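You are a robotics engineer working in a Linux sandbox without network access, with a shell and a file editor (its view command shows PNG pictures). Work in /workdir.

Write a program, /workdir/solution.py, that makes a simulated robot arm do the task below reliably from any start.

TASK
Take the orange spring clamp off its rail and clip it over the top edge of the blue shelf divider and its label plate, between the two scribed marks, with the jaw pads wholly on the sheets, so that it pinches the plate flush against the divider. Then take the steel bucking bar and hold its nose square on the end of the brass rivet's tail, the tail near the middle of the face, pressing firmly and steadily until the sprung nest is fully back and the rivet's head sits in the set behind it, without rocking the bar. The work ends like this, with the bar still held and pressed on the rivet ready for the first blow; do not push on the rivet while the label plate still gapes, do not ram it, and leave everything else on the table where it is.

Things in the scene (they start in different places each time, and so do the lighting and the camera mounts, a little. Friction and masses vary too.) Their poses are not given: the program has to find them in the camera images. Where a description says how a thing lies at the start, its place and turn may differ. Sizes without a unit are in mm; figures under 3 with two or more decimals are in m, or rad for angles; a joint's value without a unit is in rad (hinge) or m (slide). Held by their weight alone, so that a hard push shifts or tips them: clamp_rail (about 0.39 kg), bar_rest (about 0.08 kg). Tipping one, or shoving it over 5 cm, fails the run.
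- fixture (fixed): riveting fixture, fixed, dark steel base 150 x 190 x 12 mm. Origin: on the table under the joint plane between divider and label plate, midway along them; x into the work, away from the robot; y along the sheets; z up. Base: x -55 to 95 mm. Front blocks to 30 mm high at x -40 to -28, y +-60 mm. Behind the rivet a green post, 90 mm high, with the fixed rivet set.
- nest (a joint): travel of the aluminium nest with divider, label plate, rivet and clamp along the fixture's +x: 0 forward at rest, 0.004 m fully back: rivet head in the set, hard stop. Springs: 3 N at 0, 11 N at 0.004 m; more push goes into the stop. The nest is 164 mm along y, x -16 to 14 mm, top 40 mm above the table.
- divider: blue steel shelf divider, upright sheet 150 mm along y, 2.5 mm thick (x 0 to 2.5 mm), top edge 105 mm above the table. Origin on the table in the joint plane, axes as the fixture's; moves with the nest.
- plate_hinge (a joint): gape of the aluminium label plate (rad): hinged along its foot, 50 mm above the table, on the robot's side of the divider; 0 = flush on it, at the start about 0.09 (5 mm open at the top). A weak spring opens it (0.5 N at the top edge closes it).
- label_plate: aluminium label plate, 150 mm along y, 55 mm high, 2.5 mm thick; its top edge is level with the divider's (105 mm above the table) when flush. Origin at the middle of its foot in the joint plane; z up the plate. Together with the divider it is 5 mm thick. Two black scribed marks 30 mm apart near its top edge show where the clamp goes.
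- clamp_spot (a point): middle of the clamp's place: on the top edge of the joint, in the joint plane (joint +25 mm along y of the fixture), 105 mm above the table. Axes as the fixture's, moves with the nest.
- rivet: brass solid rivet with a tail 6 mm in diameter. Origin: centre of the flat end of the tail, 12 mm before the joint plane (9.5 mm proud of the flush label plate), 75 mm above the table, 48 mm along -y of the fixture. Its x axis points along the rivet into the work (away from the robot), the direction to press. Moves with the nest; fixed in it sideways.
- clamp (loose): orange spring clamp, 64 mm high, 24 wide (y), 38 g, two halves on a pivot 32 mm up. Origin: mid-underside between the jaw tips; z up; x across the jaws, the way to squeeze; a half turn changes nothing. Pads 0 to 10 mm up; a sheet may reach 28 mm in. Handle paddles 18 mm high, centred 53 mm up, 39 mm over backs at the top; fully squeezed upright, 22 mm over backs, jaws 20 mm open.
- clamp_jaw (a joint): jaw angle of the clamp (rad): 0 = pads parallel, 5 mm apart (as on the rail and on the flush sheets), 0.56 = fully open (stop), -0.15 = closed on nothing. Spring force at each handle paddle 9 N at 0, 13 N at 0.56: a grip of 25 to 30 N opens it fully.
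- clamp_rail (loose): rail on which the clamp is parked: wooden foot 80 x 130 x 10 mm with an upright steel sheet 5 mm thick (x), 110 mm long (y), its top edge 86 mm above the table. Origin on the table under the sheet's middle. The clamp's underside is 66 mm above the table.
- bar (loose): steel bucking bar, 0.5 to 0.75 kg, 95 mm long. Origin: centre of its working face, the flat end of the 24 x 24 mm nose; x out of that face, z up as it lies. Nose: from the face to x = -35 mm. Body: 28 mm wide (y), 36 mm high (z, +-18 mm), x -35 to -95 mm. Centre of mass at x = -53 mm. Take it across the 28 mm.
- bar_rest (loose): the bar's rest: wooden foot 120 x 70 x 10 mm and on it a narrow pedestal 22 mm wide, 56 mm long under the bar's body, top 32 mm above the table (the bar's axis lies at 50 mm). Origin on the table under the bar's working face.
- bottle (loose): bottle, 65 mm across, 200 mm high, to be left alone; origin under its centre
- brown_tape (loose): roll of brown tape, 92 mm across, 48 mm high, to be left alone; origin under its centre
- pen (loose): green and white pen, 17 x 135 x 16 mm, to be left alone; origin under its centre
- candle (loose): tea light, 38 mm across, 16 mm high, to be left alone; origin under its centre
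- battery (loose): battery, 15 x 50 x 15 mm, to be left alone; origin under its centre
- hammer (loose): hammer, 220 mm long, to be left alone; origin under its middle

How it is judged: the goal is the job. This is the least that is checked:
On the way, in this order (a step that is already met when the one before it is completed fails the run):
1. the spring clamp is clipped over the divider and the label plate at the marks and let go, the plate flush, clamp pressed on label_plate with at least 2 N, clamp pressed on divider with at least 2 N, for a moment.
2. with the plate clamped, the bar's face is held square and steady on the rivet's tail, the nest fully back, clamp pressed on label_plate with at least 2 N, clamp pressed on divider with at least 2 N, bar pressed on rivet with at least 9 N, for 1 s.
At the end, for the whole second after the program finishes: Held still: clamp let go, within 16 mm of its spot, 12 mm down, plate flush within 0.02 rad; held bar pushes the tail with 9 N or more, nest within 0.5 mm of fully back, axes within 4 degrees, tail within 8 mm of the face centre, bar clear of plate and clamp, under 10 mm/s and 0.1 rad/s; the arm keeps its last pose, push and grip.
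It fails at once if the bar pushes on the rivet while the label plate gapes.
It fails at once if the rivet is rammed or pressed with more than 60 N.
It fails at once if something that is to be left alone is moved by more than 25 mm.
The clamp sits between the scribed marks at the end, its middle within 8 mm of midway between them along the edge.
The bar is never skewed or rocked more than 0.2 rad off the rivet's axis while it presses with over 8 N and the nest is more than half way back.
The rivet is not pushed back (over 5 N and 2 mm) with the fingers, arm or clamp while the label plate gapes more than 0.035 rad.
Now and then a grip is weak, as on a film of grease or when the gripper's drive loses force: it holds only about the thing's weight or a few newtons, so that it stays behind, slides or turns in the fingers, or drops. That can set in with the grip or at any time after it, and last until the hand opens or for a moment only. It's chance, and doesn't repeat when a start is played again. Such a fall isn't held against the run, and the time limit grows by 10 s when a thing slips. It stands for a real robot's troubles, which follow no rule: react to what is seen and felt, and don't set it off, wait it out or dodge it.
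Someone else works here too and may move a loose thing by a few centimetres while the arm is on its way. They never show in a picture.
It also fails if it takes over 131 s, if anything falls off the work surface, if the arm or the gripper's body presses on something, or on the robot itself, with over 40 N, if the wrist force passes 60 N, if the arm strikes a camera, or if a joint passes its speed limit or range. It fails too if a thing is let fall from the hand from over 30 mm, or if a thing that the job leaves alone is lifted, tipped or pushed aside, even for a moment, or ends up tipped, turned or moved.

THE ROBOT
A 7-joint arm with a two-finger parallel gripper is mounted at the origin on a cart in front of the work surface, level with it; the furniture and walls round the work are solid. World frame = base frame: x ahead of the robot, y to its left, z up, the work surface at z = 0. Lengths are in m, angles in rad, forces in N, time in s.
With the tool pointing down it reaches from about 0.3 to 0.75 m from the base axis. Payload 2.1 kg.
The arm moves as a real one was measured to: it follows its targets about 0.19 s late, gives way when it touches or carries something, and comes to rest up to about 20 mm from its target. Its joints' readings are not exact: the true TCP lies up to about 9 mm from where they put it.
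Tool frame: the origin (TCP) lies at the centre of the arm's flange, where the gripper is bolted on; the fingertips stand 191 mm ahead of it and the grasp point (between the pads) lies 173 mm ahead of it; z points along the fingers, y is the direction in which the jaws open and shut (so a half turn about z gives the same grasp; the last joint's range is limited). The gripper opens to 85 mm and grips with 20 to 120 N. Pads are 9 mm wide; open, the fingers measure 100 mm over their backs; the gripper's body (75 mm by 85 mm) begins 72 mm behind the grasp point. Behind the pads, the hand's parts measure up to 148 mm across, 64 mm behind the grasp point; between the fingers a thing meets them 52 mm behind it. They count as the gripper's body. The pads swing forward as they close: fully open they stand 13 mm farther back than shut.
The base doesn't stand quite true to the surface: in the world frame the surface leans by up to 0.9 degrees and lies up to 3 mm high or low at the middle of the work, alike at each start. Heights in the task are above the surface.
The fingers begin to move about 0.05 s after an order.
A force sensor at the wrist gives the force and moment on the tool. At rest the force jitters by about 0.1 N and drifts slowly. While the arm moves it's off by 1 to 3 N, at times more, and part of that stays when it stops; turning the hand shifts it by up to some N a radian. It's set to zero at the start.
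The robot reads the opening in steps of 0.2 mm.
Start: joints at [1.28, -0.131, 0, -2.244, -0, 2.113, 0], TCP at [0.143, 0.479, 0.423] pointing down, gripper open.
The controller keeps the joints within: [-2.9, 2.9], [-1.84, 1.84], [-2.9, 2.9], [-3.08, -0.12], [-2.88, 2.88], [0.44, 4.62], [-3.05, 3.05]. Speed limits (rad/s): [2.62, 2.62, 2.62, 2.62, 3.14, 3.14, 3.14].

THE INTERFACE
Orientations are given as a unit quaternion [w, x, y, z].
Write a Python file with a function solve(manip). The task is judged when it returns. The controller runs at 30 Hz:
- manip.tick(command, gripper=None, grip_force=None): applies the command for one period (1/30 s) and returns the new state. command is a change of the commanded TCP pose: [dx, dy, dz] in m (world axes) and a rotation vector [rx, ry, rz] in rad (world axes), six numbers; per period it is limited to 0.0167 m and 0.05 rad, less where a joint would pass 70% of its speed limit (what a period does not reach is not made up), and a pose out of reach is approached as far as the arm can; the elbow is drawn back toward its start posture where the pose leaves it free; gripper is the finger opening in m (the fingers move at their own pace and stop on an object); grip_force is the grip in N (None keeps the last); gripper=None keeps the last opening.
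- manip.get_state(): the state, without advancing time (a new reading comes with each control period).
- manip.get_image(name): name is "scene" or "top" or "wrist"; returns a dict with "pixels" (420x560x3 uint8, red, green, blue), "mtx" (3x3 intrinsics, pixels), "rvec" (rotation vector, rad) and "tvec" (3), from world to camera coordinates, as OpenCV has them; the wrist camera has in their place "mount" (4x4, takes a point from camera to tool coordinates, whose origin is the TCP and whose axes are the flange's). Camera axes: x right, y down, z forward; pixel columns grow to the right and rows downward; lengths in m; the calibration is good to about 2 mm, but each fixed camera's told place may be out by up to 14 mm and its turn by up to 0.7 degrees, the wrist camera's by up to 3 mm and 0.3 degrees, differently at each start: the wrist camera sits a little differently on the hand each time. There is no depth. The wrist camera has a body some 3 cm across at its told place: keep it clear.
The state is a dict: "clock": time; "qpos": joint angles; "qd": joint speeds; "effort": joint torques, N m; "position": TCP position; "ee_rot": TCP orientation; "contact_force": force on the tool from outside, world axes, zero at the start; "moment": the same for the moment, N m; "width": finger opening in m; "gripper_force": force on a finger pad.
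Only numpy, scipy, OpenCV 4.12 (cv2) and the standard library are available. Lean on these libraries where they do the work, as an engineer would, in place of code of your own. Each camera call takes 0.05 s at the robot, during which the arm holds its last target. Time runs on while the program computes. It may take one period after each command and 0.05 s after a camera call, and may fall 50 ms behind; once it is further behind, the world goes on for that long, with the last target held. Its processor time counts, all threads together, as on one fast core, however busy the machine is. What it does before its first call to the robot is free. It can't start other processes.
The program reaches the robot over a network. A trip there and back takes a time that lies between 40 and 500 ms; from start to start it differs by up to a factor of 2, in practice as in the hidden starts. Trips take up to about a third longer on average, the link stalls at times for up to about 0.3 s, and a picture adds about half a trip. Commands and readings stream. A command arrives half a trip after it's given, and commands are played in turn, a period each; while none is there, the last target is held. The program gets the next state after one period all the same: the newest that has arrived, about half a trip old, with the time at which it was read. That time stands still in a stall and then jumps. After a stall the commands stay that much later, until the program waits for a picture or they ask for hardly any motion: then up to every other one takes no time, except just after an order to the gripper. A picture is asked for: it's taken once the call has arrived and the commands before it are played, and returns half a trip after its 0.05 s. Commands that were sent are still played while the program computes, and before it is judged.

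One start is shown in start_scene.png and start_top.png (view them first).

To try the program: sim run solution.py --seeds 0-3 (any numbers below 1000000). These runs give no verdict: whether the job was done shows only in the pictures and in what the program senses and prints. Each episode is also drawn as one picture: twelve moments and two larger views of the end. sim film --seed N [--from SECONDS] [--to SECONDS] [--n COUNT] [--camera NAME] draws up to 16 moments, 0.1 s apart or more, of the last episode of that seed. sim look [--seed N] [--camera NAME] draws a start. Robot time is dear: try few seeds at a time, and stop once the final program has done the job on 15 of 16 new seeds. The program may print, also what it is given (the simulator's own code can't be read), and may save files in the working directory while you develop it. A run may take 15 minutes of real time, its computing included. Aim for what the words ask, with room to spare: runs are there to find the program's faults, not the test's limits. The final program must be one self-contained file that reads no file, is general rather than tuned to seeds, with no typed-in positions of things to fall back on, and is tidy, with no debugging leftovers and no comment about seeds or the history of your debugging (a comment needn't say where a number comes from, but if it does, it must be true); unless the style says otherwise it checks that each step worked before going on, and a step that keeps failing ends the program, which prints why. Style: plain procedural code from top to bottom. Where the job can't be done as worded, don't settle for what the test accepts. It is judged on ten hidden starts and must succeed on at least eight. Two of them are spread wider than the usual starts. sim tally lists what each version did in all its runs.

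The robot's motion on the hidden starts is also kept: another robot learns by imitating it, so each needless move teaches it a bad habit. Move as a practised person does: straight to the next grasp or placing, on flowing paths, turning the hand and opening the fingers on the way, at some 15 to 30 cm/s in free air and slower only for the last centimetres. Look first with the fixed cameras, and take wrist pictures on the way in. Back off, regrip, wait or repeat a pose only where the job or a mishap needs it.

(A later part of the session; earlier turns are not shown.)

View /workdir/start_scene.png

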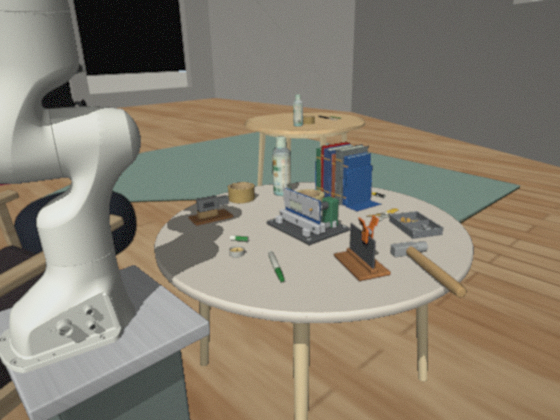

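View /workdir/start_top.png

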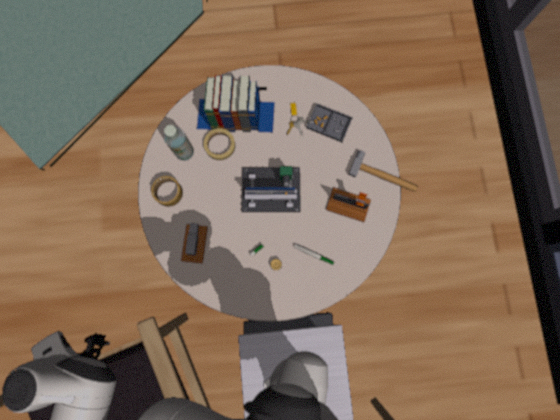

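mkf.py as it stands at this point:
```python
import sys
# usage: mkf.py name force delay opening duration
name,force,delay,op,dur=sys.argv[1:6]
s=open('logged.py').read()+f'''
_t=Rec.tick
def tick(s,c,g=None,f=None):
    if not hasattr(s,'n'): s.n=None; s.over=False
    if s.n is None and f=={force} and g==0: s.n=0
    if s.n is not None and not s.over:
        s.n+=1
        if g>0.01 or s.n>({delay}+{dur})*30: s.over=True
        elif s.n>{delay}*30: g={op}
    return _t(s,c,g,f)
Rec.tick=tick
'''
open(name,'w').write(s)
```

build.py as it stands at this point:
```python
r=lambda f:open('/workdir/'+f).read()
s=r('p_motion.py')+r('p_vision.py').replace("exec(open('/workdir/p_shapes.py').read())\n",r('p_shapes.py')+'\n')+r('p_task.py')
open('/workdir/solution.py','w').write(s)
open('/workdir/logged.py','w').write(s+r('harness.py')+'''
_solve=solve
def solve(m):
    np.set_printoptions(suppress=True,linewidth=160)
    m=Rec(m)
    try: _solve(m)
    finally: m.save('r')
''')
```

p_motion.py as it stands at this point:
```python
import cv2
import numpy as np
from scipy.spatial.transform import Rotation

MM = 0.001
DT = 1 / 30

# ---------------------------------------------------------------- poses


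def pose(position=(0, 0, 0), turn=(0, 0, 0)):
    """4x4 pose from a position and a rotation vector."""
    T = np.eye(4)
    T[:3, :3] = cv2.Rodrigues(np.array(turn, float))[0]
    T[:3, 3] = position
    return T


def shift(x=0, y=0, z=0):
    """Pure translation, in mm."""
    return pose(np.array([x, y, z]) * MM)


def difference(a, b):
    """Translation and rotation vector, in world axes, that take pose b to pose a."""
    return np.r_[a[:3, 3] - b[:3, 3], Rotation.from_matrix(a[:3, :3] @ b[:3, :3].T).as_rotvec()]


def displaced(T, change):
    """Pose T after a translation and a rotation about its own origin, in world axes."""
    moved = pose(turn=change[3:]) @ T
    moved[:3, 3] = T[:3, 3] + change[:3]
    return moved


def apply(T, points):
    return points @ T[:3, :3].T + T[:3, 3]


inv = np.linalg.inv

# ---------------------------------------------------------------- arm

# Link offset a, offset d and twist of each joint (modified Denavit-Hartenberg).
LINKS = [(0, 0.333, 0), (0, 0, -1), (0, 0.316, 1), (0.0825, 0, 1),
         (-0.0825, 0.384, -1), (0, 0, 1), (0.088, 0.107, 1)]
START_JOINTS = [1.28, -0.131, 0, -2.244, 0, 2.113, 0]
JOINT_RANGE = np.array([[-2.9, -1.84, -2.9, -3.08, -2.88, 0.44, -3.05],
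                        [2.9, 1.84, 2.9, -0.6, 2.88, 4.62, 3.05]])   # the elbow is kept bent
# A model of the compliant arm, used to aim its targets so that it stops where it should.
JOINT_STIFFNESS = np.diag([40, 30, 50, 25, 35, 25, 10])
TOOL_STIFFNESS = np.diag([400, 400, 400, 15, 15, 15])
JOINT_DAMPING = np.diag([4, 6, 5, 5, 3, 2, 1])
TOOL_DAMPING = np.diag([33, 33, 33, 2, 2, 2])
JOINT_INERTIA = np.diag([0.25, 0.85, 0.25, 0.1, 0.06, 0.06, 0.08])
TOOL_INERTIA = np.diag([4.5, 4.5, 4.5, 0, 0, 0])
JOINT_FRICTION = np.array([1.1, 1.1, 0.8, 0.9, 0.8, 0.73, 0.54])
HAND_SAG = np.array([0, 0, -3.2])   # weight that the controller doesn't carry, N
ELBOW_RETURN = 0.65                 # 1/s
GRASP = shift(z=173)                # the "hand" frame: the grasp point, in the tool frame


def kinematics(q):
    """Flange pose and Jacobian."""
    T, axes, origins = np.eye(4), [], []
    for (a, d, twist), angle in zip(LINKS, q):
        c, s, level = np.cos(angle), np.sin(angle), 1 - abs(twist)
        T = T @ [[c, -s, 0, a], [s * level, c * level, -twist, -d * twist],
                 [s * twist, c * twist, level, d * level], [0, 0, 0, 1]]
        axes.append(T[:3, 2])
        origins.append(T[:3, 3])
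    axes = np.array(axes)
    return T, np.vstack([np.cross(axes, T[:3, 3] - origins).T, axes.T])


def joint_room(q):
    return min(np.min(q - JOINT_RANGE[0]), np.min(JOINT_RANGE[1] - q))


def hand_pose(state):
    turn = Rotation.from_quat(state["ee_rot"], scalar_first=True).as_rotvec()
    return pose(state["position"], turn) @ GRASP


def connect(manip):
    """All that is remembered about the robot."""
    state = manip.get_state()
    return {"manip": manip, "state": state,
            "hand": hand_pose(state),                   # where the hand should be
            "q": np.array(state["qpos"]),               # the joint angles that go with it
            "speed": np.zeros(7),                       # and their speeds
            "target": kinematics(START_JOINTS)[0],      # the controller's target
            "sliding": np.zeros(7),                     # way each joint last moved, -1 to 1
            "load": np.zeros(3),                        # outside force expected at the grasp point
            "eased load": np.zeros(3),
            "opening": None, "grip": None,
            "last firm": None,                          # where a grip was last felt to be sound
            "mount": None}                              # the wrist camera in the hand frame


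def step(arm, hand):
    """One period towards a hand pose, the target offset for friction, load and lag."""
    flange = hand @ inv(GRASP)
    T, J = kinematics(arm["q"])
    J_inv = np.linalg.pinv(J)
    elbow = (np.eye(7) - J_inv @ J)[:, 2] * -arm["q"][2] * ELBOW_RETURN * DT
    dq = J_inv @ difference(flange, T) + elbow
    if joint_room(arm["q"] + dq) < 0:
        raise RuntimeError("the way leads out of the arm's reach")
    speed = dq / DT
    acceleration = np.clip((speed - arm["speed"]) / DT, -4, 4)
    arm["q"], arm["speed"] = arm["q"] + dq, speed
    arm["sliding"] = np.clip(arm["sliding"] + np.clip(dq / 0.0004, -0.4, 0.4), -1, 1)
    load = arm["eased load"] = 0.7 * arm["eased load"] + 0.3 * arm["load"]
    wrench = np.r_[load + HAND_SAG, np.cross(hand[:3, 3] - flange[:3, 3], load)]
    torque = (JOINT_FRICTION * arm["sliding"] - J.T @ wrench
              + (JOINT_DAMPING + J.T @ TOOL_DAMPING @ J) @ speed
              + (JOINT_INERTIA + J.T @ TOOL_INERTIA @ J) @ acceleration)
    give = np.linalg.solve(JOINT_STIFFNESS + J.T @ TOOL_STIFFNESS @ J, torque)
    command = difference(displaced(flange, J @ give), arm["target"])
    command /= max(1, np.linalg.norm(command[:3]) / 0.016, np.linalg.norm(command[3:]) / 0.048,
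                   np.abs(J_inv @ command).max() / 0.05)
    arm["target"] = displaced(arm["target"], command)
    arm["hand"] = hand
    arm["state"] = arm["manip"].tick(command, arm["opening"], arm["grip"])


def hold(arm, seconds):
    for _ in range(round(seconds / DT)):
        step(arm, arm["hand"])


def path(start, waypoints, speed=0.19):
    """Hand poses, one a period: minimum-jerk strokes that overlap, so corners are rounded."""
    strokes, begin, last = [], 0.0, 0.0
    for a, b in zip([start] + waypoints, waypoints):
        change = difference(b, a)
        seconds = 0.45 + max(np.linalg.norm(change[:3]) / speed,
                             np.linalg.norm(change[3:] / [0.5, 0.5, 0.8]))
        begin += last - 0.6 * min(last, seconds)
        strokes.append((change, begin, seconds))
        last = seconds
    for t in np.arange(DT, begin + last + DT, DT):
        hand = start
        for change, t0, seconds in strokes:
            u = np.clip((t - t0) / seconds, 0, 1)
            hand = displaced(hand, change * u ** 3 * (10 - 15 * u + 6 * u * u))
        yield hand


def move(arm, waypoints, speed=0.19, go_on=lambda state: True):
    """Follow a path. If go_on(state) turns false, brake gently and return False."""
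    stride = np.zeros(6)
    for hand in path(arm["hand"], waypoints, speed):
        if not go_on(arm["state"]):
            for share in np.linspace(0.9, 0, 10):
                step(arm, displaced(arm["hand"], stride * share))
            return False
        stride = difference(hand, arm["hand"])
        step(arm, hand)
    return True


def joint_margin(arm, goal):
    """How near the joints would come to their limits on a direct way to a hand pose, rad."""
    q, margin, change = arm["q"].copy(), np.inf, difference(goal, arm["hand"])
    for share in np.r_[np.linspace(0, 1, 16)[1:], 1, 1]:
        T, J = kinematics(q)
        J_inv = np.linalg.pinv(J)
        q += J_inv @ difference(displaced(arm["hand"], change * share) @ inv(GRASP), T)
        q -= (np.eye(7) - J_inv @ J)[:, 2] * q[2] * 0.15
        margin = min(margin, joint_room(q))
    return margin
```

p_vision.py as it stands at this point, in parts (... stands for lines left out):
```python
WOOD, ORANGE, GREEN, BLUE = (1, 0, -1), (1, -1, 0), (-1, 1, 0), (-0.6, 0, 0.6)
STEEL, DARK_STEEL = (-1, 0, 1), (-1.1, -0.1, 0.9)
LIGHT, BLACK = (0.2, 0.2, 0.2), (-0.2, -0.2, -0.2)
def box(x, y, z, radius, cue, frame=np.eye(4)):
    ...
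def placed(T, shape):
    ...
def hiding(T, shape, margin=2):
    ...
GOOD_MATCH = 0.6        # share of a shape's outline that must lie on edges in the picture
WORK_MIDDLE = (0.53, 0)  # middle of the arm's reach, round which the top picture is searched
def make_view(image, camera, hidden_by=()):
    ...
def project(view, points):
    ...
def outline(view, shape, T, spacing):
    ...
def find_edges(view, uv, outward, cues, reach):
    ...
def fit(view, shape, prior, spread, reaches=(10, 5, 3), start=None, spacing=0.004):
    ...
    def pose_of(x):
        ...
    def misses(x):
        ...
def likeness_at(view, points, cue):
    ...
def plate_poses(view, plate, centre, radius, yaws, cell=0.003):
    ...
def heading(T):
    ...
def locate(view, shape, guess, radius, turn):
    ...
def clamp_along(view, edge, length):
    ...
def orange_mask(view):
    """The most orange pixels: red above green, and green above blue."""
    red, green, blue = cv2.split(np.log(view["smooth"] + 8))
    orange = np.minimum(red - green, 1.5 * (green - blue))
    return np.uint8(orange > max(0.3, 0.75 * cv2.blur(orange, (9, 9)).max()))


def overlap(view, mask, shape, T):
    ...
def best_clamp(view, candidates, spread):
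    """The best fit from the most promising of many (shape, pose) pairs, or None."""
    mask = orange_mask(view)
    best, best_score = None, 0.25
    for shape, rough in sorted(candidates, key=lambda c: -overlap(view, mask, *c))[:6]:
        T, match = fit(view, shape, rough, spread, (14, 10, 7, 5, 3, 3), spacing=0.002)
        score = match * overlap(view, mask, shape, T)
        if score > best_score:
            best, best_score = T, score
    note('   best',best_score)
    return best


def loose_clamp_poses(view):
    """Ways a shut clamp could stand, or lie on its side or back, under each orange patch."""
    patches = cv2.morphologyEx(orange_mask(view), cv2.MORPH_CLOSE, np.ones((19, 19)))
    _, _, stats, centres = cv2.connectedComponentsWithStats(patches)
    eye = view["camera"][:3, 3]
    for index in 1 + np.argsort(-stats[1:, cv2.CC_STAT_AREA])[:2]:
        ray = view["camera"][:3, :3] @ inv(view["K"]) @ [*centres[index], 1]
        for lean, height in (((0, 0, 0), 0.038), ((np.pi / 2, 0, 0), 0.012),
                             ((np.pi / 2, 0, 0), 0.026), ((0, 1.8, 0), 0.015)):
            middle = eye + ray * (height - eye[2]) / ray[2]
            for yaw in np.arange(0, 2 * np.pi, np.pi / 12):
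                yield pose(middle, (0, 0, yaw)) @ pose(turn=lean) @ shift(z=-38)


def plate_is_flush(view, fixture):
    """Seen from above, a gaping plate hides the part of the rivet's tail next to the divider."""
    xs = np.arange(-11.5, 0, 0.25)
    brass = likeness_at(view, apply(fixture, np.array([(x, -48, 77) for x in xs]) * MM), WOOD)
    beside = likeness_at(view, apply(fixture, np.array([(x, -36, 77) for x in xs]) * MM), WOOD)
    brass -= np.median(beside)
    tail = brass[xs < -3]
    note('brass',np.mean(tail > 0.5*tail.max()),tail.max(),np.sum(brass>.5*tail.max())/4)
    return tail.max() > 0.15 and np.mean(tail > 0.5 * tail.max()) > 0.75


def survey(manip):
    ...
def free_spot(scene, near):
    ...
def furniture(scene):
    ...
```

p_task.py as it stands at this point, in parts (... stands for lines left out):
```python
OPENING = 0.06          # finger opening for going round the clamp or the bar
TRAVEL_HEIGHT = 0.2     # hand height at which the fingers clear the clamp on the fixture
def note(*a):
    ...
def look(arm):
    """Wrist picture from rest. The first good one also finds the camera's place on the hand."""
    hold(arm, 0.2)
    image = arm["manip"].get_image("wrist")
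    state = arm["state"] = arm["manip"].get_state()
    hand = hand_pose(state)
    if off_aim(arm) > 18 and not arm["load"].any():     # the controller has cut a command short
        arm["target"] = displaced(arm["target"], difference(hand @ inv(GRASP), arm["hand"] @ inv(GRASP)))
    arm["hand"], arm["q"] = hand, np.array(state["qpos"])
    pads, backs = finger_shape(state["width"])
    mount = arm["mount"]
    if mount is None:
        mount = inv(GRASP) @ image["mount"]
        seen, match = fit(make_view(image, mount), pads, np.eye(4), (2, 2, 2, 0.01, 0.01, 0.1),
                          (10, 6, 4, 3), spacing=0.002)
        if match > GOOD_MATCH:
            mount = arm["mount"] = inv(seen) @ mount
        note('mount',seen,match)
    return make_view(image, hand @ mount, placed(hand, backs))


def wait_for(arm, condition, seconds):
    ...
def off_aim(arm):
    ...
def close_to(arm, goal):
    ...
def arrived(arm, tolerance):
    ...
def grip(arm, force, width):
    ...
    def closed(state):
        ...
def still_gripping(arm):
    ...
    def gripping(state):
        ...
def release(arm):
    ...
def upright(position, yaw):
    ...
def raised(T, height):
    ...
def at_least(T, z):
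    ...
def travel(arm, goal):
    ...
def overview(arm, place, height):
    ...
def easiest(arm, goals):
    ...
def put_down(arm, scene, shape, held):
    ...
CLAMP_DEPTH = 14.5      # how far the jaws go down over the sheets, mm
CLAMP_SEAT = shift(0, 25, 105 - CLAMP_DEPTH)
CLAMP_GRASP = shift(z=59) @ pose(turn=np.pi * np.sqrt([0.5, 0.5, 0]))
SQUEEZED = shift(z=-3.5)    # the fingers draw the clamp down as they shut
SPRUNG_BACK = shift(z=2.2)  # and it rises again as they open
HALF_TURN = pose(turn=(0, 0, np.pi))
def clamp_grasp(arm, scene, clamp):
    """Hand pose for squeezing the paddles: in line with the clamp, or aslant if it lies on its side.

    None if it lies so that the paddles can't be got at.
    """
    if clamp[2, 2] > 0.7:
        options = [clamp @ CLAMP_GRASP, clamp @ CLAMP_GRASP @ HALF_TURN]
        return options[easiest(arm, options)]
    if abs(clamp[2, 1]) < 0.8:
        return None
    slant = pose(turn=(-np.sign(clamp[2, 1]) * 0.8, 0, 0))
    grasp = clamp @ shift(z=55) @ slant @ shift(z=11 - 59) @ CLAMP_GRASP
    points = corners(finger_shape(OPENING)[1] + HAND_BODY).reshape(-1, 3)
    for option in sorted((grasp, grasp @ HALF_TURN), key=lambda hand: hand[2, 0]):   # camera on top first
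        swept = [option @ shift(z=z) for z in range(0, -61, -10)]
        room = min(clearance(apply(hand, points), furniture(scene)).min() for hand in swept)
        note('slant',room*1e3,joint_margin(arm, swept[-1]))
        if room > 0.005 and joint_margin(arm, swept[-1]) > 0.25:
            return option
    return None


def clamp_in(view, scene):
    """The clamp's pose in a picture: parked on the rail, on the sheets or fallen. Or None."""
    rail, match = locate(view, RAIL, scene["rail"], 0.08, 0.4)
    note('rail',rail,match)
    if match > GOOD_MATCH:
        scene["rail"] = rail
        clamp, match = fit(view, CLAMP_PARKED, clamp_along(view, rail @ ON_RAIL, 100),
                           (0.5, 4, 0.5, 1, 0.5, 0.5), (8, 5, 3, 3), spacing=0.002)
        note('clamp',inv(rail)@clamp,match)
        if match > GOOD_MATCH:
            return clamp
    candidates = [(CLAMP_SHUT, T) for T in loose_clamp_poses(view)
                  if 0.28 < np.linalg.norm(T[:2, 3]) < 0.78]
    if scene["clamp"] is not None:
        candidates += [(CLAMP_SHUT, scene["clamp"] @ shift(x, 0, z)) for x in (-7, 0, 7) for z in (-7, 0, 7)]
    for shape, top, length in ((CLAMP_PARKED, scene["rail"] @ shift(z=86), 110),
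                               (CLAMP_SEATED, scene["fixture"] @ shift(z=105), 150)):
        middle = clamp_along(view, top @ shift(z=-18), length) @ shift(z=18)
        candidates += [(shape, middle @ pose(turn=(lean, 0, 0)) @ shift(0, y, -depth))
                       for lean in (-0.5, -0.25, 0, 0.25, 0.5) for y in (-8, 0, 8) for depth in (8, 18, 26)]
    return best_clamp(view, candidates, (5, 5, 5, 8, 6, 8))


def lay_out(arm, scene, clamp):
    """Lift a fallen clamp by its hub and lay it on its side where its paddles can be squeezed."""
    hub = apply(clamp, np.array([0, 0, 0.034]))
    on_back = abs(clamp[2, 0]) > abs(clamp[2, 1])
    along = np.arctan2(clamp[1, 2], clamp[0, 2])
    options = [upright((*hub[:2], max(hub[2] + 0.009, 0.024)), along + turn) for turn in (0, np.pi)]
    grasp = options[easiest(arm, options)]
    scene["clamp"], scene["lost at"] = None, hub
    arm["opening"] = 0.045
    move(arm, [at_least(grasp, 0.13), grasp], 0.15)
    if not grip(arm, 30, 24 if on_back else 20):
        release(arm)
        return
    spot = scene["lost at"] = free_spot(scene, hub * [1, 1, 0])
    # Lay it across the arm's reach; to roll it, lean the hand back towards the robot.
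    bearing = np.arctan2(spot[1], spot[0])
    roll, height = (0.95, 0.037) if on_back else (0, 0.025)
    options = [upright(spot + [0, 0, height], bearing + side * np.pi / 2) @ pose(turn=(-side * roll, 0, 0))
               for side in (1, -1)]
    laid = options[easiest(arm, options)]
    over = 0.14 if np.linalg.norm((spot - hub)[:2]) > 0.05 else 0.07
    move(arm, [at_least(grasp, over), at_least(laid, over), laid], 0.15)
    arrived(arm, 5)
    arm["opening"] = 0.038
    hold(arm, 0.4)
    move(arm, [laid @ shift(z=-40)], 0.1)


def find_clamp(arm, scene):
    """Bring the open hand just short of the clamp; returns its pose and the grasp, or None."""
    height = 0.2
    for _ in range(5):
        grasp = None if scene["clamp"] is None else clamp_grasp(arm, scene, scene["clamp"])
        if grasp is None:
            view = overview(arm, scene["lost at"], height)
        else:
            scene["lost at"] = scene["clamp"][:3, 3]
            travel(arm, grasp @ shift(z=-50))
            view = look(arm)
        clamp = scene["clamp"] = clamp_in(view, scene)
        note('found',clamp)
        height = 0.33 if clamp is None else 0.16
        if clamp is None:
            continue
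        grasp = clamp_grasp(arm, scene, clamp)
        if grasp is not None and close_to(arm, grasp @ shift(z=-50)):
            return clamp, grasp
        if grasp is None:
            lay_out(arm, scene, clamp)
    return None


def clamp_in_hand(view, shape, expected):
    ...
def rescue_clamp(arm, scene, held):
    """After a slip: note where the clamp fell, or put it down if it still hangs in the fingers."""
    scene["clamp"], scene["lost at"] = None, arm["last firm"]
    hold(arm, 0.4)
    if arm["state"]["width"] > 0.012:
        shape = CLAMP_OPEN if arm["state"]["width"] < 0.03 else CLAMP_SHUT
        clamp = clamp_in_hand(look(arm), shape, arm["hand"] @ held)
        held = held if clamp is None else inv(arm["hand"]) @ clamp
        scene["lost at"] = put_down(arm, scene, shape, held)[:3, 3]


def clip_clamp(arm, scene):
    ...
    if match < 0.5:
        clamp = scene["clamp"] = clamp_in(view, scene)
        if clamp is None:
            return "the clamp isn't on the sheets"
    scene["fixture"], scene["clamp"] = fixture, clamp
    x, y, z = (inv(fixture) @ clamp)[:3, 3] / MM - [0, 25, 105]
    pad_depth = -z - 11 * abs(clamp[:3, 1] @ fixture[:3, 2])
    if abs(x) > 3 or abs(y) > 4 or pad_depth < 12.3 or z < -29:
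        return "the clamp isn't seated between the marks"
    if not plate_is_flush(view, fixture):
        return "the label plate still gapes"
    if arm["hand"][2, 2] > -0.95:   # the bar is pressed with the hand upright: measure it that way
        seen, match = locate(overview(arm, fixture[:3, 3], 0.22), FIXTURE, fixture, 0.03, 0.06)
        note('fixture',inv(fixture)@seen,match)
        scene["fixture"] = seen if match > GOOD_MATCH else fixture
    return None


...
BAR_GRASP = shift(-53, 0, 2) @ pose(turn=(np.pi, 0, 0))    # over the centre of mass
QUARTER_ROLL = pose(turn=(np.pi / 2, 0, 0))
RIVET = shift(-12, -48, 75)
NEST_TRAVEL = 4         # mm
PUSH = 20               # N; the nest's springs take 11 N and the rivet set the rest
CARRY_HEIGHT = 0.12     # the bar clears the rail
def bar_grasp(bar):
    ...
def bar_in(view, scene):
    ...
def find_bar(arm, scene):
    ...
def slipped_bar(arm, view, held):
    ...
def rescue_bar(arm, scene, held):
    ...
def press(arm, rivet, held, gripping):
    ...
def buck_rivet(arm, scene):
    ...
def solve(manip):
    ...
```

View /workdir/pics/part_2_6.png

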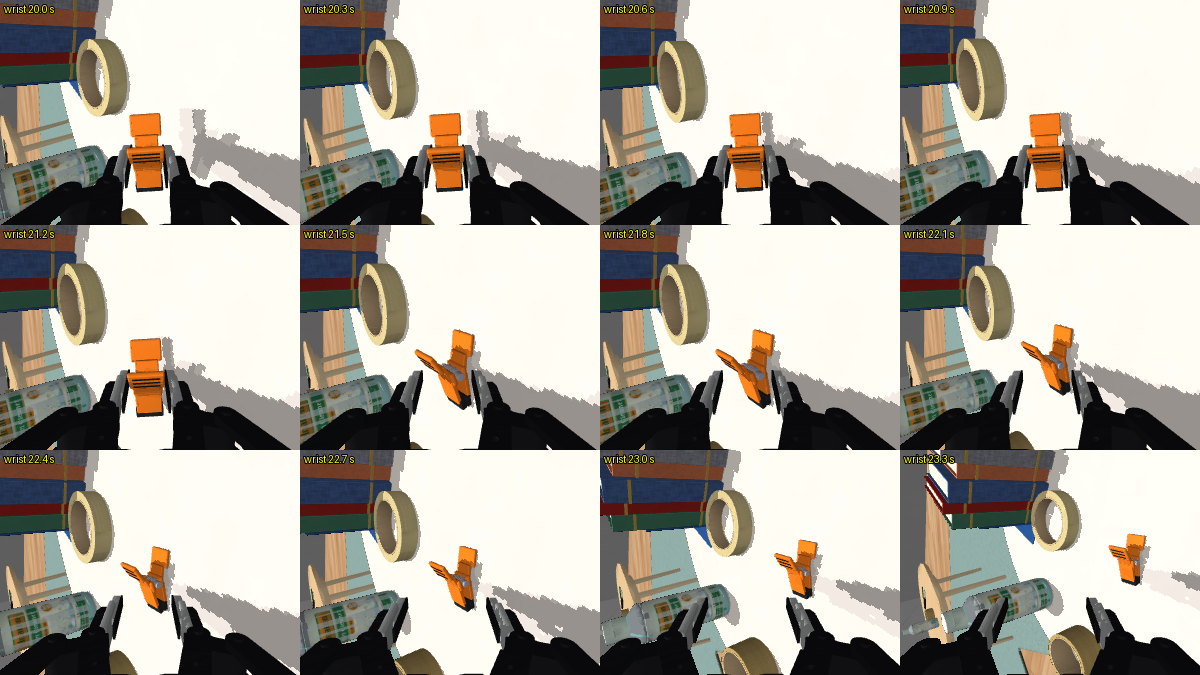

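```bash
cd /workdir; python3 - <<'E'
s=open('p_motion.py').read()
s=s.replace("J_inv = np.linalg.pinv(J)","J_inv = damped_inverse(J)").replace('''def joint_room''','''def damped_inverse(J):
    return J.T @ inv(J @ J.T + 0.015 ** 2 * np.eye(6))


def joint_room''')
open('p_motion.py','w').write(s)
s=open('p_vision.py').read()
s=s.replace("0.75 * cv2.blur","0.7 * cv2.blur").replace("best, best_score = None, 0.25","best, best_score = None, 0.15").replace("*c))[:6]:","*c))[:10]:").replace("score = match * overlap","score = match ** 2 * overlap")
s=s.replace('''    for index in 1 + np.argsort(-stats[1:, cv2.CC_STAT_AREA])[:2]:
''','''    for index in 1 + np.argsort(-stats[1:, cv2.CC_STAT_AREA])[:2]:
''')
s=s.replace('''    brass = likeness_at(view, apply(fixture, np.array([(x, -48, 77) for x in xs]) * MM), WOOD)
    beside = likeness_at(view, apply(fixture, np.array([(x, -36, 77) for x in xs]) * MM), WOOD)
    brass -= np.median(beside)
''','''    patch = np.array([[(x, y, 76) for x in xs] for y in range(-58, -37)]) * MM
    warmth = np.nan_to_num(likeness_at(view, apply(fixture, patch), WOOD))
    brass = warmth.max(axis=0) - np.median(warmth)
''')
open('p_vision.py','w').write(s)
s=open('p_task.py').read()
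a=s.index('def lay_out');b=s.index('def find_clamp')
s=s[:a]+'''def lay_out(arm, scene, clamp):
    """Pick up a fallen clamp and lay it on its side where its paddles can be squeezed."""
    # On its side it is taken by the hub; on its back by the upper paddle, to be rolled over.
    on_back = abs(clamp[2, 0]) > abs(clamp[2, 1])
    along, above, lowest, width, roll, height = ((0.054, 0.026, 0.043, 24, 1.05, 0.034) if on_back
                                                 else (0.034, 0.009, 0.024, 19, 0, 0.025))
    middle = apply(clamp, np.array([0, 0, along]))
    options = [upright((*middle[:2], max(middle[2] + above, lowest)),
                       np.arctan2(clamp[1, 2], clamp[0, 2]) + turn) for turn in (0, np.pi)]
    grasp = options[easiest(arm, options)]
    scene["clamp"], scene["lost at"] = None, middle
    arm["opening"] = 0.045
    move(arm, [at_least(grasp, 0.13), grasp], 0.15)
    if not grip(arm, 30, width):
        release(arm)
        return
    # Lay it across the arm's reach; to roll it, lean the hand back towards the robot.
    spot = scene["lost at"] = free_spot(scene, middle * [1, 1, 0])
    over = 0.15 if np.linalg.norm((spot - middle)[:2]) > 0.05 else 0.08
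    options = [upright(spot + [0, 0, over], np.arctan2(spot[1], spot[0]) + side * np.pi / 2)
               for side in (1, -1)]
    choice = easiest(arm, options)
    laid = raised(options[choice], (height - over) / MM) @ pose(turn=((2 * choice - 1) * roll, 0, 0))
    move(arm, [at_least(grasp, over), options[choice], raised(laid, 25), laid], 0.15)
    arrived(arm, 6)
    arm["opening"] = 0.034
    hold(arm, 0.4)
    move(arm, [laid @ shift(z=-40), at_least(options[choice], 0.11)], 0.12)


'''+s[b:]
s=s.replace('''scene["clamp"], scene["lost at"] = None, arm["last firm"]''','''scene["clamp"], scene["lost at"] = None, (arm["last firm"] + arm["hand"][:3, 3]) / 2''')
s=s.replace("abs(y) > 4 or","abs(y) > 5 or").replace("    hold(arm, 0.2)\n    image","    hold(arm, 0.25)\n    image")
s=s.replace('''        candidates += [(CLAMP_SHUT, scene["clamp"] @ shift(x, 0, z)) for x in (-7, 0, 7) for z in (-7, 0, 7)]''','''        candidates += [(CLAMP_SHUT, scene["clamp"] @ shift(x)) for x in (-7, 0, 7)]''')
s=s.replace('''    if scene["clamp"] is not None:
        candidates''','''    if scene["clamp"] is not None and scene["clamp"][2, 3] < 0.05:
        candidates''')
open('p_task.py','w').write(s)
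E
python3 build.py; cat > t19.py <<'E'
exec(open('dev.py').read());exec(open('p_task.py').read());I=[]
_n=note
def note(*a):
    if a[0] in('   best','brass'): _n(*a)
for f,ids in (('r399853',(1,2,3,4,5,6,7,8,9)),('r399209',(1,2,3)),('r446466',(1,2,3)),('r84201',(2,)),('r399636',(1,2))):
    log,pics,V,H,sc=load(f)
    for i in ids:
        sc['clamp']=None;t=time.time();T=clamp_in(V[i],sc);print(f,i,None if T is None else show(T),round(time.time()-t,2))
        if T is not None:
            u=np.clip(project(V[i],(T@shift(z=32))[None,:3,3])[0]-70,0,[420,280]).astype(int); I.append(draw(V[i],[(CLAMP_SHUT,T)],2,(*u,140,140)))
grid('a.png',I,6)
for f,ids in (('r446466',(4,5)),('r84931',(1,2)),('r781922',(1,2))):
    log,pics,V,H,sc=load(f)
    for i in ids: print(plate_is_flush(V[i],locate(V[i],FIXTURE,sc['fixture'],.06,.12)[0]))
E
python3 t19.py
```

View /workdir/a.png

```text
     best 0.4
r399853 1 [573.21 171.86  -0.02  -3.45  -0.24 148.14] 0.76
     best 0.49
r399853 2 [556.65 180.94  23.42 163.67  82.8  129.48] 0.75
     best 0.26
r399853 3 [ 597.64  193.88   21.52 -172.11   80.85  118.79] 0.65
     best 0.42
r399853 4 [597.13 195.41  11.67  72.26  30.     8.72] 0.7
     best 0.64
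r399853 5 [ 600.35  191.14   19.45 -178.22   60.65  119.28] 0.7
     best 0.45
r399853 6 [612.87 189.46  24.83 162.91  62.76 100.42] 0.67
     best 0.61
r399853 7 [619.95 177.48  21.4  164.56  62.62  92.11] 0.68
     best 0.5
r399853 8 [630.17 166.52  12.12  85.26  -1.96  29.86] 0.72
     best 0.6
r399853 9 [626.44 164.48  10.43  85.48  -2.58  29.72] 0.88
     best 0.32
r399209 1 [564.19 160.58  17.67 162.31  69.94 134.3 ] 0.7
     best 0.33
r399209 2 [568.37 163.52  23.25 144.68  68.24 159.11] 0.66
     best 0.75
r399209 3 [567.9  162.48  14.98  75.1   76.5   41.81] 0.69
     best 0.63
r446466 1 [ 562.62 -234.73   12.81   86.93    1.12    7.12] 0.68
     best 0.67
r446466 2 [ 395.67 -216.68    9.2    85.82    0.63  -30.  ] 0.71
     best 0.72
r446466 3 [ 389.36 -214.49    5.35   85.98    0.74  -30.17] 0.72
     best 0.7
r84201 2 [617.14 148.74  27.95  89.33   9.53 134.63] 0.73
     best 0.53
r399636 1 [546.72 167.58  14.42  86.72   0.18  30.89] 0.69
     best 0.76
r399636 2 [539.21 164.6    9.15  85.59   0.44  30.93] 0.67
  brass 0.15 0.6 3.0
False
  brass 0.71 0.32 6.0
False
  brass 0.56 0.67 7.0
False
  brass 1.0 0.66 10.0
True
  brass 0.62 0.73 7.5
False
  brass 1.0 0.7 10.25
True
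```

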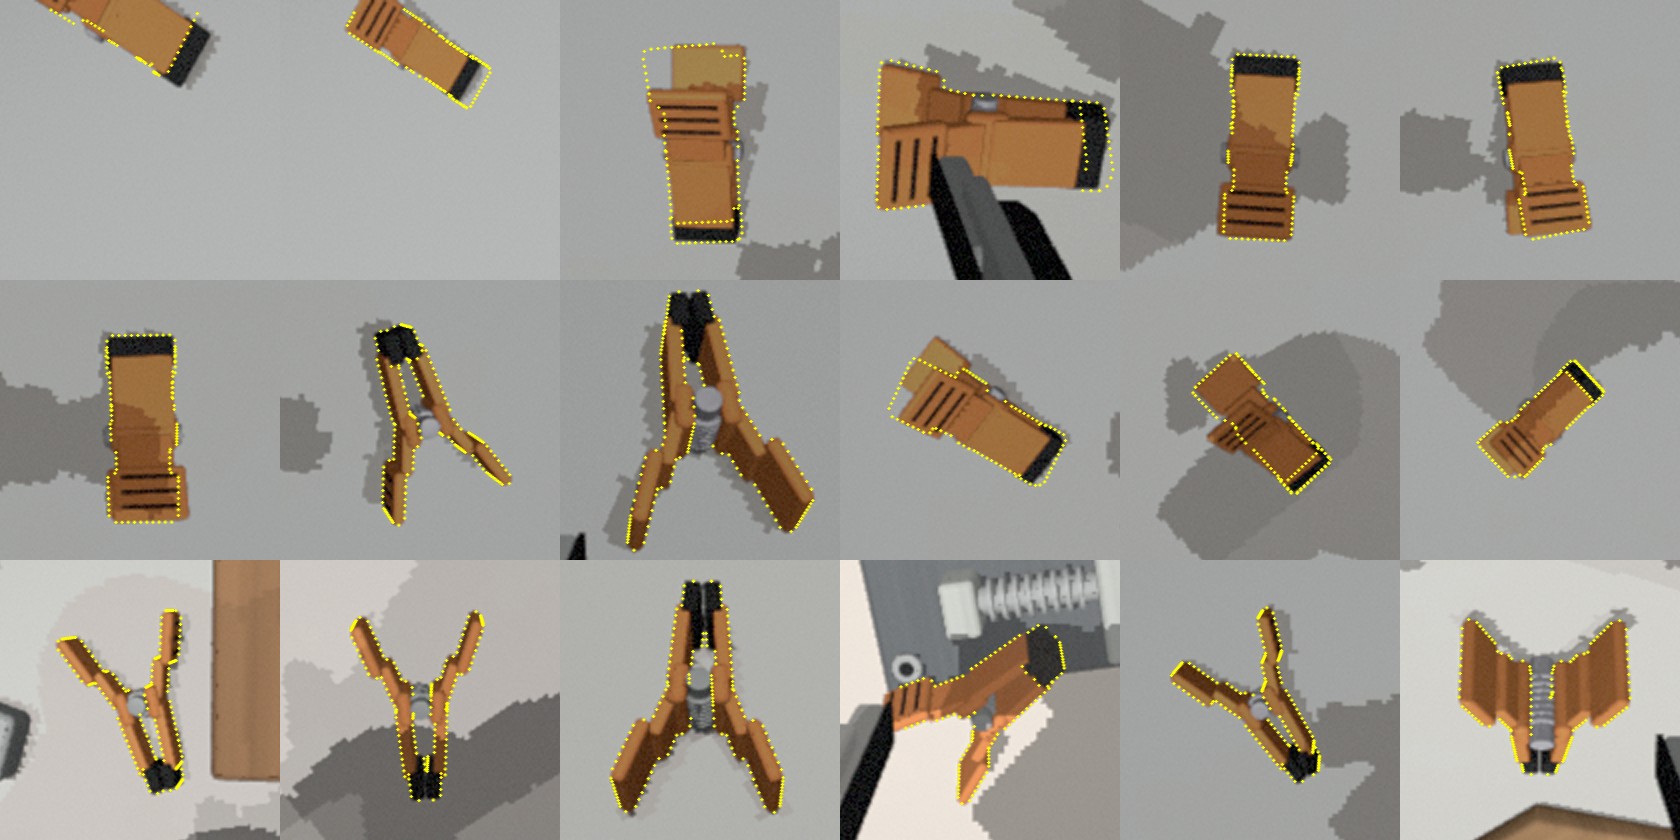

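```bash
cd /workdir; python3 - <<'E'
s=open('p_vision.py').read()
s=s.replace("((0, 1.8, 0), 0.015)","((0, 1.31, 0), 0.016)").replace("> 0.5 * tail.max()) > 0.75","> 0.5 * tail.max()) > 0.82").replace("(np.pi / 2, 0, 0), 0.012","(np.pi / 2, 0, 0), 0.013")
open('p_vision.py','w').write(s)
s=open('p_task.py').read()
a=s.index('    if arm["hand"][2, 2] > -0.95');b=s.index('    return None',a)
s=s[:a]+s[b:]
s=s.replace('''    release(arm)

    view = look(arm)
    fixture, match = fit(view, FIXTURE, fixture, (2, 2, 1, 0.5, 0.5, 0.5), (5, 3, 3))
''','''    release(arm)

    scene["lost at"] = seat[:3, 3]
    if arm["hand"][2, 2] > -0.95:   # placed aslant: check it from straight above
        travel(arm, raised(clamp_grasp(arm, scene, seat), 45))
    view = look(arm)
    fixture, match = fit(view, FIXTURE, fixture, (3, 3, 2, 0.5, 0.5, 0.5), (12, 6, 3, 3))
''')
open('p_task.py','w').write(s)
E
python3 build.py; python3 t19.py | grep ^r; python3 mkf.py f1.py 50 1.9 0.05 0.4;python3 mkf.py f3.py 50 1.5 0.040 99; python3 mkf.py f4.py 110 5.6 0.0277 99; python3 mkf.py f5.py 50 0.9 0.05 1.5; F="grep -v -e ^.....*rail -e ^......clamp -e mount"; sim run f1.py --seeds 6 | $F;sim run f3.py --seeds 8 | $F; sim run f4.py --seeds 9 | $F; sim run f5.py --seeds 10 | $F
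```

```text
r399853 1 [573.8  171.67   0.15   3.6   -0.42 -31.03] 0.7
r399853 2 [562.72 177.3   10.82   9.22  72.25 -25.08] 0.69
r399853 3 [599.61 196.33   8.32   4.51  73.99 -70.02] 0.69
r399853 4 [599.73 195.12   7.65   1.67  73.99 -72.76] 0.71
r399853 5 [600.27 191.7    8.05  -6.94  73.86 -71.6 ] 0.71
r399853 6 [616.6  189.85   7.63   2.73  73.53 -69.07] 0.67
r399853 7 [621.02 177.58   6.66   2.91  74.11 -71.38] 0.68
r399853 8 [630.14 166.53  12.25  85.28  -1.97  29.87] 0.71
r399853 9 [626.43 164.48  10.45  85.51  -2.58  29.72] 0.88
r399209 1 [567.01 162.92   7.78   2.1   73.26 -39.17] 0.69
r399209 2 [564.19 166.15   6.55  -0.02  73.37  12.81] 0.66
r399209 3 [569.56 162.25   8.09   1.28  73.47 -34.83] 0.69
r446466 1 [ 562.62 -234.73   12.81   86.93    1.12    7.12] 0.69
r446466 2 [ 395.66 -216.68    9.33   85.88    0.63  -30.  ] 0.72
r446466 3 [ 389.33 -214.47    5.35   85.99    0.81  -30.13] 0.72
r84201 2 [617.14 148.74  27.95  89.33   9.53 134.63] 0.73
r399636 1 [546.72 167.58  14.42  86.72   0.18  30.89] 0.69
r399636 2 [539.3  164.51   9.22  85.61   0.41  30.9 ] 0.71
seed 6: ran (87.07 s, 4.12 s of it while the program computed)
  peaks (forces smoothed over 0.04 s; joint_speed as a share of its limit): {'wrist_N': 22.75, 'joint_speed': 0.48}
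  printed:
      found [ 463.6  325.7   69.8   -0.4    1.3 -179.6]
      grip 1.0 19.18 52.64 1.01 5.83
      grasp [ 0.6  0.7  0.4 -0.2  0.2  0.1]
    Trouble clipping the clamp: the clamp slipped.
         best 0.8
      found [558.7 179.6   8.4   2.   73.2 -29.5]
      grip 1.0 17.67 29.12 1.98 13.91
         best 0.6
      found [556.1 177.7   8.3   2.1  72.3 -25.8]
      grip 1.0 21.29 29.25 1.19 19.19
         best 0.63
      found [622.8 202.8  16.1  86.3  -0.   -0.2]
      slant 35.25 -2.23
      slant 10.46 0.82
      slant 35.25 -2.23
      slant 10.46 0.82
         best 0.72
      found [618.6 204.5  13.   86.7  -0.1  -0.3]
      slant 30.49 -2.27
      slant 5.97 0.8
      grip 1.0 18.88 51.93 3.22 34.79
      grasp [ 2.1  2.4  0.2 -0.5 -0.2  0.2]
      held [-0.1  1.7 -0.1 -1.1  1.9  0.6] 0.97
      fixture [ 630.4 -103.     5.4   -0.    -0.7   -1.9] 0.48
      held [-0.3 -0.  -0.1  0.1  0.4 -0.2] 0.98
      fixture [ 629.7 -125.9    9.2   -0.5   -1.    -2.1] 0.43
      held [-0.1 -0.1 -0.1 -0.1  0.3 -0.2] 1.0
      fixture [ 628.7 -118.9    2.9   -0.3   -0.4   -2.2] 0.5
      held [-0.   0.  -0.1  0.1  0.  -0.3] 1.0
    Trouble clipping the clamp: the fixture can't be made out.
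         best 0.66
      found [480.8 -65.5  -0.5  -0.2  -0.8  -1.8]
         best 0.77
      found [479.7 -63.5  -0.4  -0.1  -0.9  -1.9]
      grip 1.0 19.48 49.23 5.45 57.55
      grasp [-0.8  0.  -5.4 -0.5  0.   0.1]
      held [-2.7  1.5  0.2  0.3  2.5 -0.1] 0.97
      fixture [629.8 -88.2   2.6  -0.4  -1.   -2.1] 0.94
      arrived [-0.1 -0.8 -0.5 -0.2 -0.1 -0.2] 61.71
      fixture [629.8 -87.1   2.3  -0.3  -1.3  -2. ] 0.71
      placed [ 2.1 -2.3  4.4  0.1  0.3 -0.3] 0.93
    Trouble clipping the clamp: the clamp isn't seated between the marks.
         best 0.78
      found [630.4 -65.5  96.8  -0.5  -0.8  -2.3]
      grip 1.0 19.03 52.96 1.02 67.35
      grasp [ 0.6  0.5  0.7 -0.1  0.1  0. ]
      held [-1.2 -0.6 -0.3  0.4  1.3 -0.2] 0.94
      fixture [629.7 -88.2   2.7  -0.4  -1.   -2.1] 0.94
      arrived [ 0.   0.6 -0.6 -0.1 -0.1 -0. ] 70.73
      fixture [630.  -87.3   2.5  -0.4  -0.9  -2. ] 0.76
      placed [ 0.9  1.3 -1.4 -0.6  0.8  0. ] 0.95
      brass 1.0 0.76 10.25
      rest [ 515.2 -276.4   -0.3   -0.9   -0.7   15.3] 0.87
      bar [-2.   0.4 49.9  0.3 -0.1  0.3] 0.88
      found [ 512.3 -276.    49.6   -0.6   -0.8   15.7]
      grip 1.0 24.76 111.59 1.95 77.53
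      grasp [ 1.1  1.4 -0.9 -0.4  0.3  0. ]
      weight 4.83
      held [ 1.2 -0.1  0.1  0.2  0.4 -0.1] 0.85
      fixture [-2.1  1.9  0.1 -0.   0.   0.2] 1.0
      held [ 1.1  0.   0.   0.2  0.2 -0. ] 0.72
      end 85.45 [ 4.6 -1.1  0.2 -0.1 -0.2 -0.1] [-22.55  -0.28   0.99]
    The clamp is on and the bar is pressed on the rivet.
    saved data/r399194.pkl
seed 6 drawn, picture: /workdir/pics/film_31_6.png
1 run
seed 8: ran (53.38 s, 2.42 s of it while the program computed)
  peaks (forces smoothed over 0.04 s; joint_speed as a share of its limit): {'wrist_N': 22.43, 'joint_speed': 0.3}
  printed:
      found [510.5 196.   68.5  -0.3   0.8 168.9]
      grip 1.0 19.18 52.52 1.06 6.38
      grasp [ 0.6  0.8  0.5 -0.2  0.2  0.1]
      held [-0.2  0.7  0.2 -3.   0.9 -0.6] 0.75
    Trouble clipping the clamp: the clamp slipped.
         best 0.76
      found [ 461.5  -98.9   -0.4    0.5    0.6 -179. ]
         best 0.76
      found [461.  -96.5  -1.   -0.1  -0.6   0.9]
      grip 1.0 19.18 51.52 8.49 19.58
    Trouble clipping the clamp: the clamp didn't open in the fingers.
         best 0.78
      found [463.7 -97.2  -0.3  -0.2  -0.7   0.8]
      grip 1.0 19.03 52.56 6.89 24.1
      grasp [-1.2  4.3 -5.3 -0.9 -0.1  0. ]
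      held [3.7 0.1 0.1 0.1 0.5 0.3] 0.93
      fixture [606.3 -35.1   2.4  -0.5  -0.8   8.2] 0.95
      arrived [ 0.   0.2 -0.7  0.  -0.1 -0.1] 28.25
      fixture [606.5 -34.1   2.3  -0.5  -0.8   8.3] 0.71
      placed [ 1.6 -1.   3.4  0.2  0.1 -0.2] 0.97
    Trouble clipping the clamp: the clamp isn't seated between the marks.
         best 0.78
      found [603.1 -10.4  95.8  -0.1  -0.8   8. ]
      grip 1.0 19.03 52.88 1.17 33.54
      grasp [ 0.5  0.7  0.8 -0.1  0.   0. ]
      held [-0.9 -0.7 -0.3  0.5  1.  -0.1] 0.9
      fixture [606.5 -34.9   2.5  -0.6  -0.8   8.2] 0.94
      arrived [ 0.   0.1 -1.  -0.  -0.1 -0.1] 36.72
      fixture [606.6 -33.7   2.3  -0.5  -0.7   8.2] 0.77
      placed [ 0.9  0.7 -1.6 -1.2  0.7 -0.1] 0.99
      brass 1.0 0.76 10.25
      rest [ 501.9 -229.4   -0.5    1.2   -0.1   -8.5] 0.8
      bar [ 0.4  1.2 49.8 -1.4 -0.7  1.3] 0.86
      found [ 502.2 -229.2   49.3   -0.3   -0.8   -7.2]
      grip 1.0 24.92 111.55 2.68 44.12
      grasp [ 2.3  0.8 -1.1 -0.2  0.5 -0. ]
      weight 7.37
      held [ 0.5 -0.1  0.3  0.3  0.6 -0.3] 0.79
      fixture [-1.5  2.   0.2  0.   0.   0. ] 1.0
      held [ 0.4  0.1  0.1  0.2  0.1 -0.2] 0.68
      end 51.86 [ 5.4 -0.6  1.1 -0.2 -0.3  0. ] [-21.82   0.46   1.17]
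    The clamp is on and the bar is pressed on the rivet.
    saved data/r228168.pkl
seed 8 drawn, picture: /workdir/pics/film_32_8.png
1 run
seed 9: ran (51.05 s, 3.49 s of it while the program computed)
  peaks (forces smoothed over 0.04 s; joint_speed as a share of its limit): {'wrist_N': 20.82, 'joint_speed': 0.32}
  printed:
      found [536.4 217.3  69.1   0.1   0.8 176.6]
      grip 1.0 19.18 52.47 1.08 5.91
      grasp [ 0.4  0.8  0.6 -0.2  0.2  0.1]
      held [-0.9  0.8 -0.2  0.7  1.3 -0.3] 1.0
      fixture [634.7  -6.9   3.5  -0.6  -0.6   8. ] 0.94
      arrived [-0.2 -0.3 -0.6 -0.  -0.1 -0. ] 9.98
      fixture [634.9  -5.7   3.6  -0.7  -0.8   8.1] 0.81
      placed [ 1.1 -0.4 -0.2 -0.3  0.6 -0.1] 0.97
      brass 1.0 0.65 10.0
      rest [ 559.7 -205.3   -0.2   -0.5    1.2  -16.6] 0.94
      bar [ 0.3 -0.6 50.1  0.2 -2.2 -0.3] 0.9
      found [ 561.  -205.8   49.8   -0.3   -1.   -16.9]
      grip 1.0 24.92 111.74 2.81 17.16
      grasp [ 2.5  0.3 -1.2 -0.1  0.6 -0. ]
      weight 6.86
      held [-0.1 -0.2  0.4  0.2  0.7 -0.4] 0.86
      fixture [-2.4  2.5  0.1  0.   0.   0. ] 1.0
      held [ 0.4 -1.3  0.1  0.1  0.1  0.7] 0.07
      slipped [-28.3   0.1  14.3   0.1 -27.3  -0.3] 0.21
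    Trouble bucking the rivet: the bar gave way.
      rest [ 562.7 -206.7    2.6    2.1    0.6  -17. ] 0.75
      bar [ 0.5 -0.  50.  -2.4 -1.6  0.5] 0.37
         cand [ 563.1 -208.8   52.5   -0.3   -1.   -16.6] 0.42
         cand [401.4  68.9  18.6   2.7   0.3  72.9] 0.26
         cand [ 558.2  -23.1   16.1   -1.6   -1.5 -153.5] 0.25
      found None
      rest [ 562.5 -207.2    2.7    2.2    0.6  -17. ] 0.63
      bar [ 0.5 -0.  50.  -2.5 -1.6  0.4] 0.28
         cand [ 562.9 -209.3   52.7   -0.3   -1.   -16.6] 0.33
         cand [643.4  19.7  16.9   1.4  -0.4  26. ] 0.27
         cand [443.3  30.   16.6  89.5  -0.4 -25.5] 0.25
      found None
      rest [ 561.9 -209.9    3.    -0.3    0.3  -17.3] 0.52
      bar [ 0.9  2.2 50.  -0.  -1.3 -0. ] 0.27
         cand [ 457.9  -41.8   31.7   14.     8.2 -170.8] 0.56
         cand [ 457.2  -42.2   38.1   13.2    5.6 -170.7] 0.55
         cand [ 459.6  -40.6   17.6   91.5    4.5 -170.7] 0.53
      found None
      rest [ 562.5 -207.2    2.7    2.1    0.6  -17. ] 0.64
      bar [ 0.5 -0.1 50.  -2.4 -1.6  0.3] 0.28
         cand [ 562.9 -209.4   52.7   -0.3   -1.   -16.7] 0.33
         cand [645.4  12.6  16.1   1.9   0.   21.1] 0.25
         cand [ 553.5  -24.7   25.9   -1.6   -5.  -156.1] 0.24
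      found None
    Trouble bucking the rivet: the bar can't be found or reached.
      rest [ 562.8 -206.6    2.6    2.1    0.6  -17. ] 0.75
      bar [ 0.5 -0.3 50.  -2.4 -1.6  0.2] 0.38
         cand [ 563.1 -209.    52.5   -0.3   -1.   -16.8] 0.43
         cand [644.5  21.   17.1   1.   -0.3  26.4] 0.3
         cand [637.8  18.9  26.6   1.   -0.6  26. ] 0.25
      found None
      rest [ 562.5 -207.2    2.7    2.1    0.6  -17. ] 0.63
      bar [ 0.5  0.  50.  -2.4 -1.6  0.5] 0.28
         cand [ 563.  -209.2   52.7   -0.3   -1.   -16.6] 0.33
         cand [644.7  16.   16.1   1.7   0.2  23.5] 0.29
         cand [638.6  14.3  25.8   2.5  -0.1  23.2] 0.25
      found None
      rest [ 561.9 -209.8    3.1   -0.2    0.2  -17.2] 0.53
      bar [ 0.7  2.3 50.  -0.1 -1.2 -0.1] 0.27
         cand [ 457.4  -42.4   38.7   13.4    5.5 -170.5] 0.51
         cand [ 458.2  -42.    31.6   14.5    8.3 -170.6] 0.5
         cand [ 463.2  -40.3   15.6   93.3    3.6 -170.2] 0.48
      found None
      rest [ 562.6 -207.2    2.7    2.1    0.6  -17. ] 0.64
      bar [ 0.5 -0.2 50.  -2.4 -1.6  0.4] 0.28
         cand [ 563.  -209.4   52.7   -0.3   -1.   -16.7] 0.33
         cand [ 560.4  -23.1   14.    87.7   -0.8 -152.7] 0.27
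         cand [ 559.2  -23.4   15.2   -1.8   -2.6 -152.8] 0.27
      found None
    Trouble bucking the rivet: the bar can't be found or reached.
      rest [ 562.7 -206.7    2.6    2.2    0.6  -17. ] 0.75
      bar [ 0.5  0.  50.  -2.5 -1.6  0.4] 0.38
         cand [ 563.1 -208.7   52.5   -0.3   -1.   -16.6] 0.43
         cand [646.2  21.3  14.5  91.    1.   23.9] 0.27
         cand [ 560.5  -22.7   15.    88.2   -0.1 -152.3] 0.27
      found None
      rest [ 562.6 -207.2    2.8    2.2    0.6  -17. ] 0.63
      bar [ 0.5  0.  50.  -2.5 -1.6  0.4] 0.28
         cand [ 563.  -209.3   52.7   -0.3   -1.   -16.6] 0.33
         cand [644.2  20.3  15.7   1.5  -0.2  26.4] 0.27
         cand [ 553.8  -24.8   25.7   -1.8   -5.2 -156. ] 0.24
      found None
      rest [ 561.9 -209.9    3.    -0.2    0.1  -17.2] 0.52
      bar [ 0.8  2.3 50.  -0.1 -1.2 -0.1] 0.27
         cand [ 457.2  -42.4   38.5   13.2    5.7 -170.6] 0.53
         cand [ 457.9  -42.    31.9   14.1    8.5 -170.7] 0.52
         cand [ 460.6  -40.6   16.1   92.     5.8 -170.6] 0.52
      found None
      rest [ 562.6 -207.2    2.7    2.1    0.6  -17. ] 0.65
      bar [ 0.5 -0.2 50.  -2.4 -1.6  0.3] 0.28
         cand [ 563.  -209.4   52.6   -0.3   -1.   -16.8] 0.33
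         cand [443.3  30.   16.6  89.6  -0.5 -25.5] 0.25
         cand [642.6  20.9  17.3   1.   -0.1  26.9] 0.25
      found None
    Trouble bucking the rivet: the bar can't be found or reached.
    Giving up: bucking the rivet keeps failing.
    saved data/r705877.pkl
seed 9 drawn, picture: /workdir/pics/film_33_9.png
1 run
seed 10: ran (39.9 s, 0.79 s of it while the program computed)
  peaks (forces smoothed over 0.04 s; joint_speed as a share of its limit): {'wrist_N': 22.86, 'joint_speed': 0.49}
  printed:
      found [ 460.7 -127.4   65.7   -0.    -1.     2.1]
      grip 1.0 19.18 52.44 0.99 7.66
      grasp [ 0.   0.4  0.9 -0.1  0.1  0. ]
      held [ 2.2 -2.6 -0.   2.1  0.8  0.3] 0.05
         best 0.15
    Trouble clipping the clamp: the clamp slipped.
      found [ 462.2 -128.7   66.9   -0.5   -0.9    1.7]
      found [ 460.4 -128.1   65.9   -0.4   -0.6    2. ]
      grip 1.0 19.18 52.61 1.05 17.13
      grasp [ 0.   0.5  0.9 -0.1  0.1  0. ]
      held [-0.5  0.2 -0.2  0.9  0.6 -0.2] 0.97
      fixture [ 636.6 -104.     2.6   -0.4   -1.    -7.8] 0.95
      arrived [ 0.2 -0.2 -0.4 -0.1 -0.1 -0. ] 21.31
      fixture [ 636.3 -103.2    2.5   -0.3   -0.9   -7.7] 0.78
      placed [ 0.8  0.3 -0.5 -0.8  0.9 -0. ] 0.99
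      brass 1.0 0.78 10.25
      rest [449.1 219.3   2.7   0.    0.4  -5.7] 0.93
      bar [ 0.7 -0.4 49.9 -0.3 -1.4 -0.4] 0.92
      found [450.1 218.7  52.7  -0.3  -0.9  -6.1]
      grip 1.0 24.76 111.26 2.51 28.76
      grasp [ 1.9 -1.4 -0.8  0.3  0.4 -0. ]
      weight 5.65
      held [-0.5  0.3 -0.3 -0.1 -0.7  0.2] 0.82
      fixture [-3.   2.3  0.  -0.  -0.   0.2] 1.0
      held [-0.7  0.3 -0.2  0.  -0.3  0.2] 0.75
      end 38.34 [ 6.9  0.   1.  -0.2 -0.4  0.1] [-22.54   0.79   1.46]
    The clamp is on and the bar is pressed on the rivet.
    saved data/r20527.pkl
seed 10 drawn, picture: /workdir/pics/film_34_10.png
1 run
```

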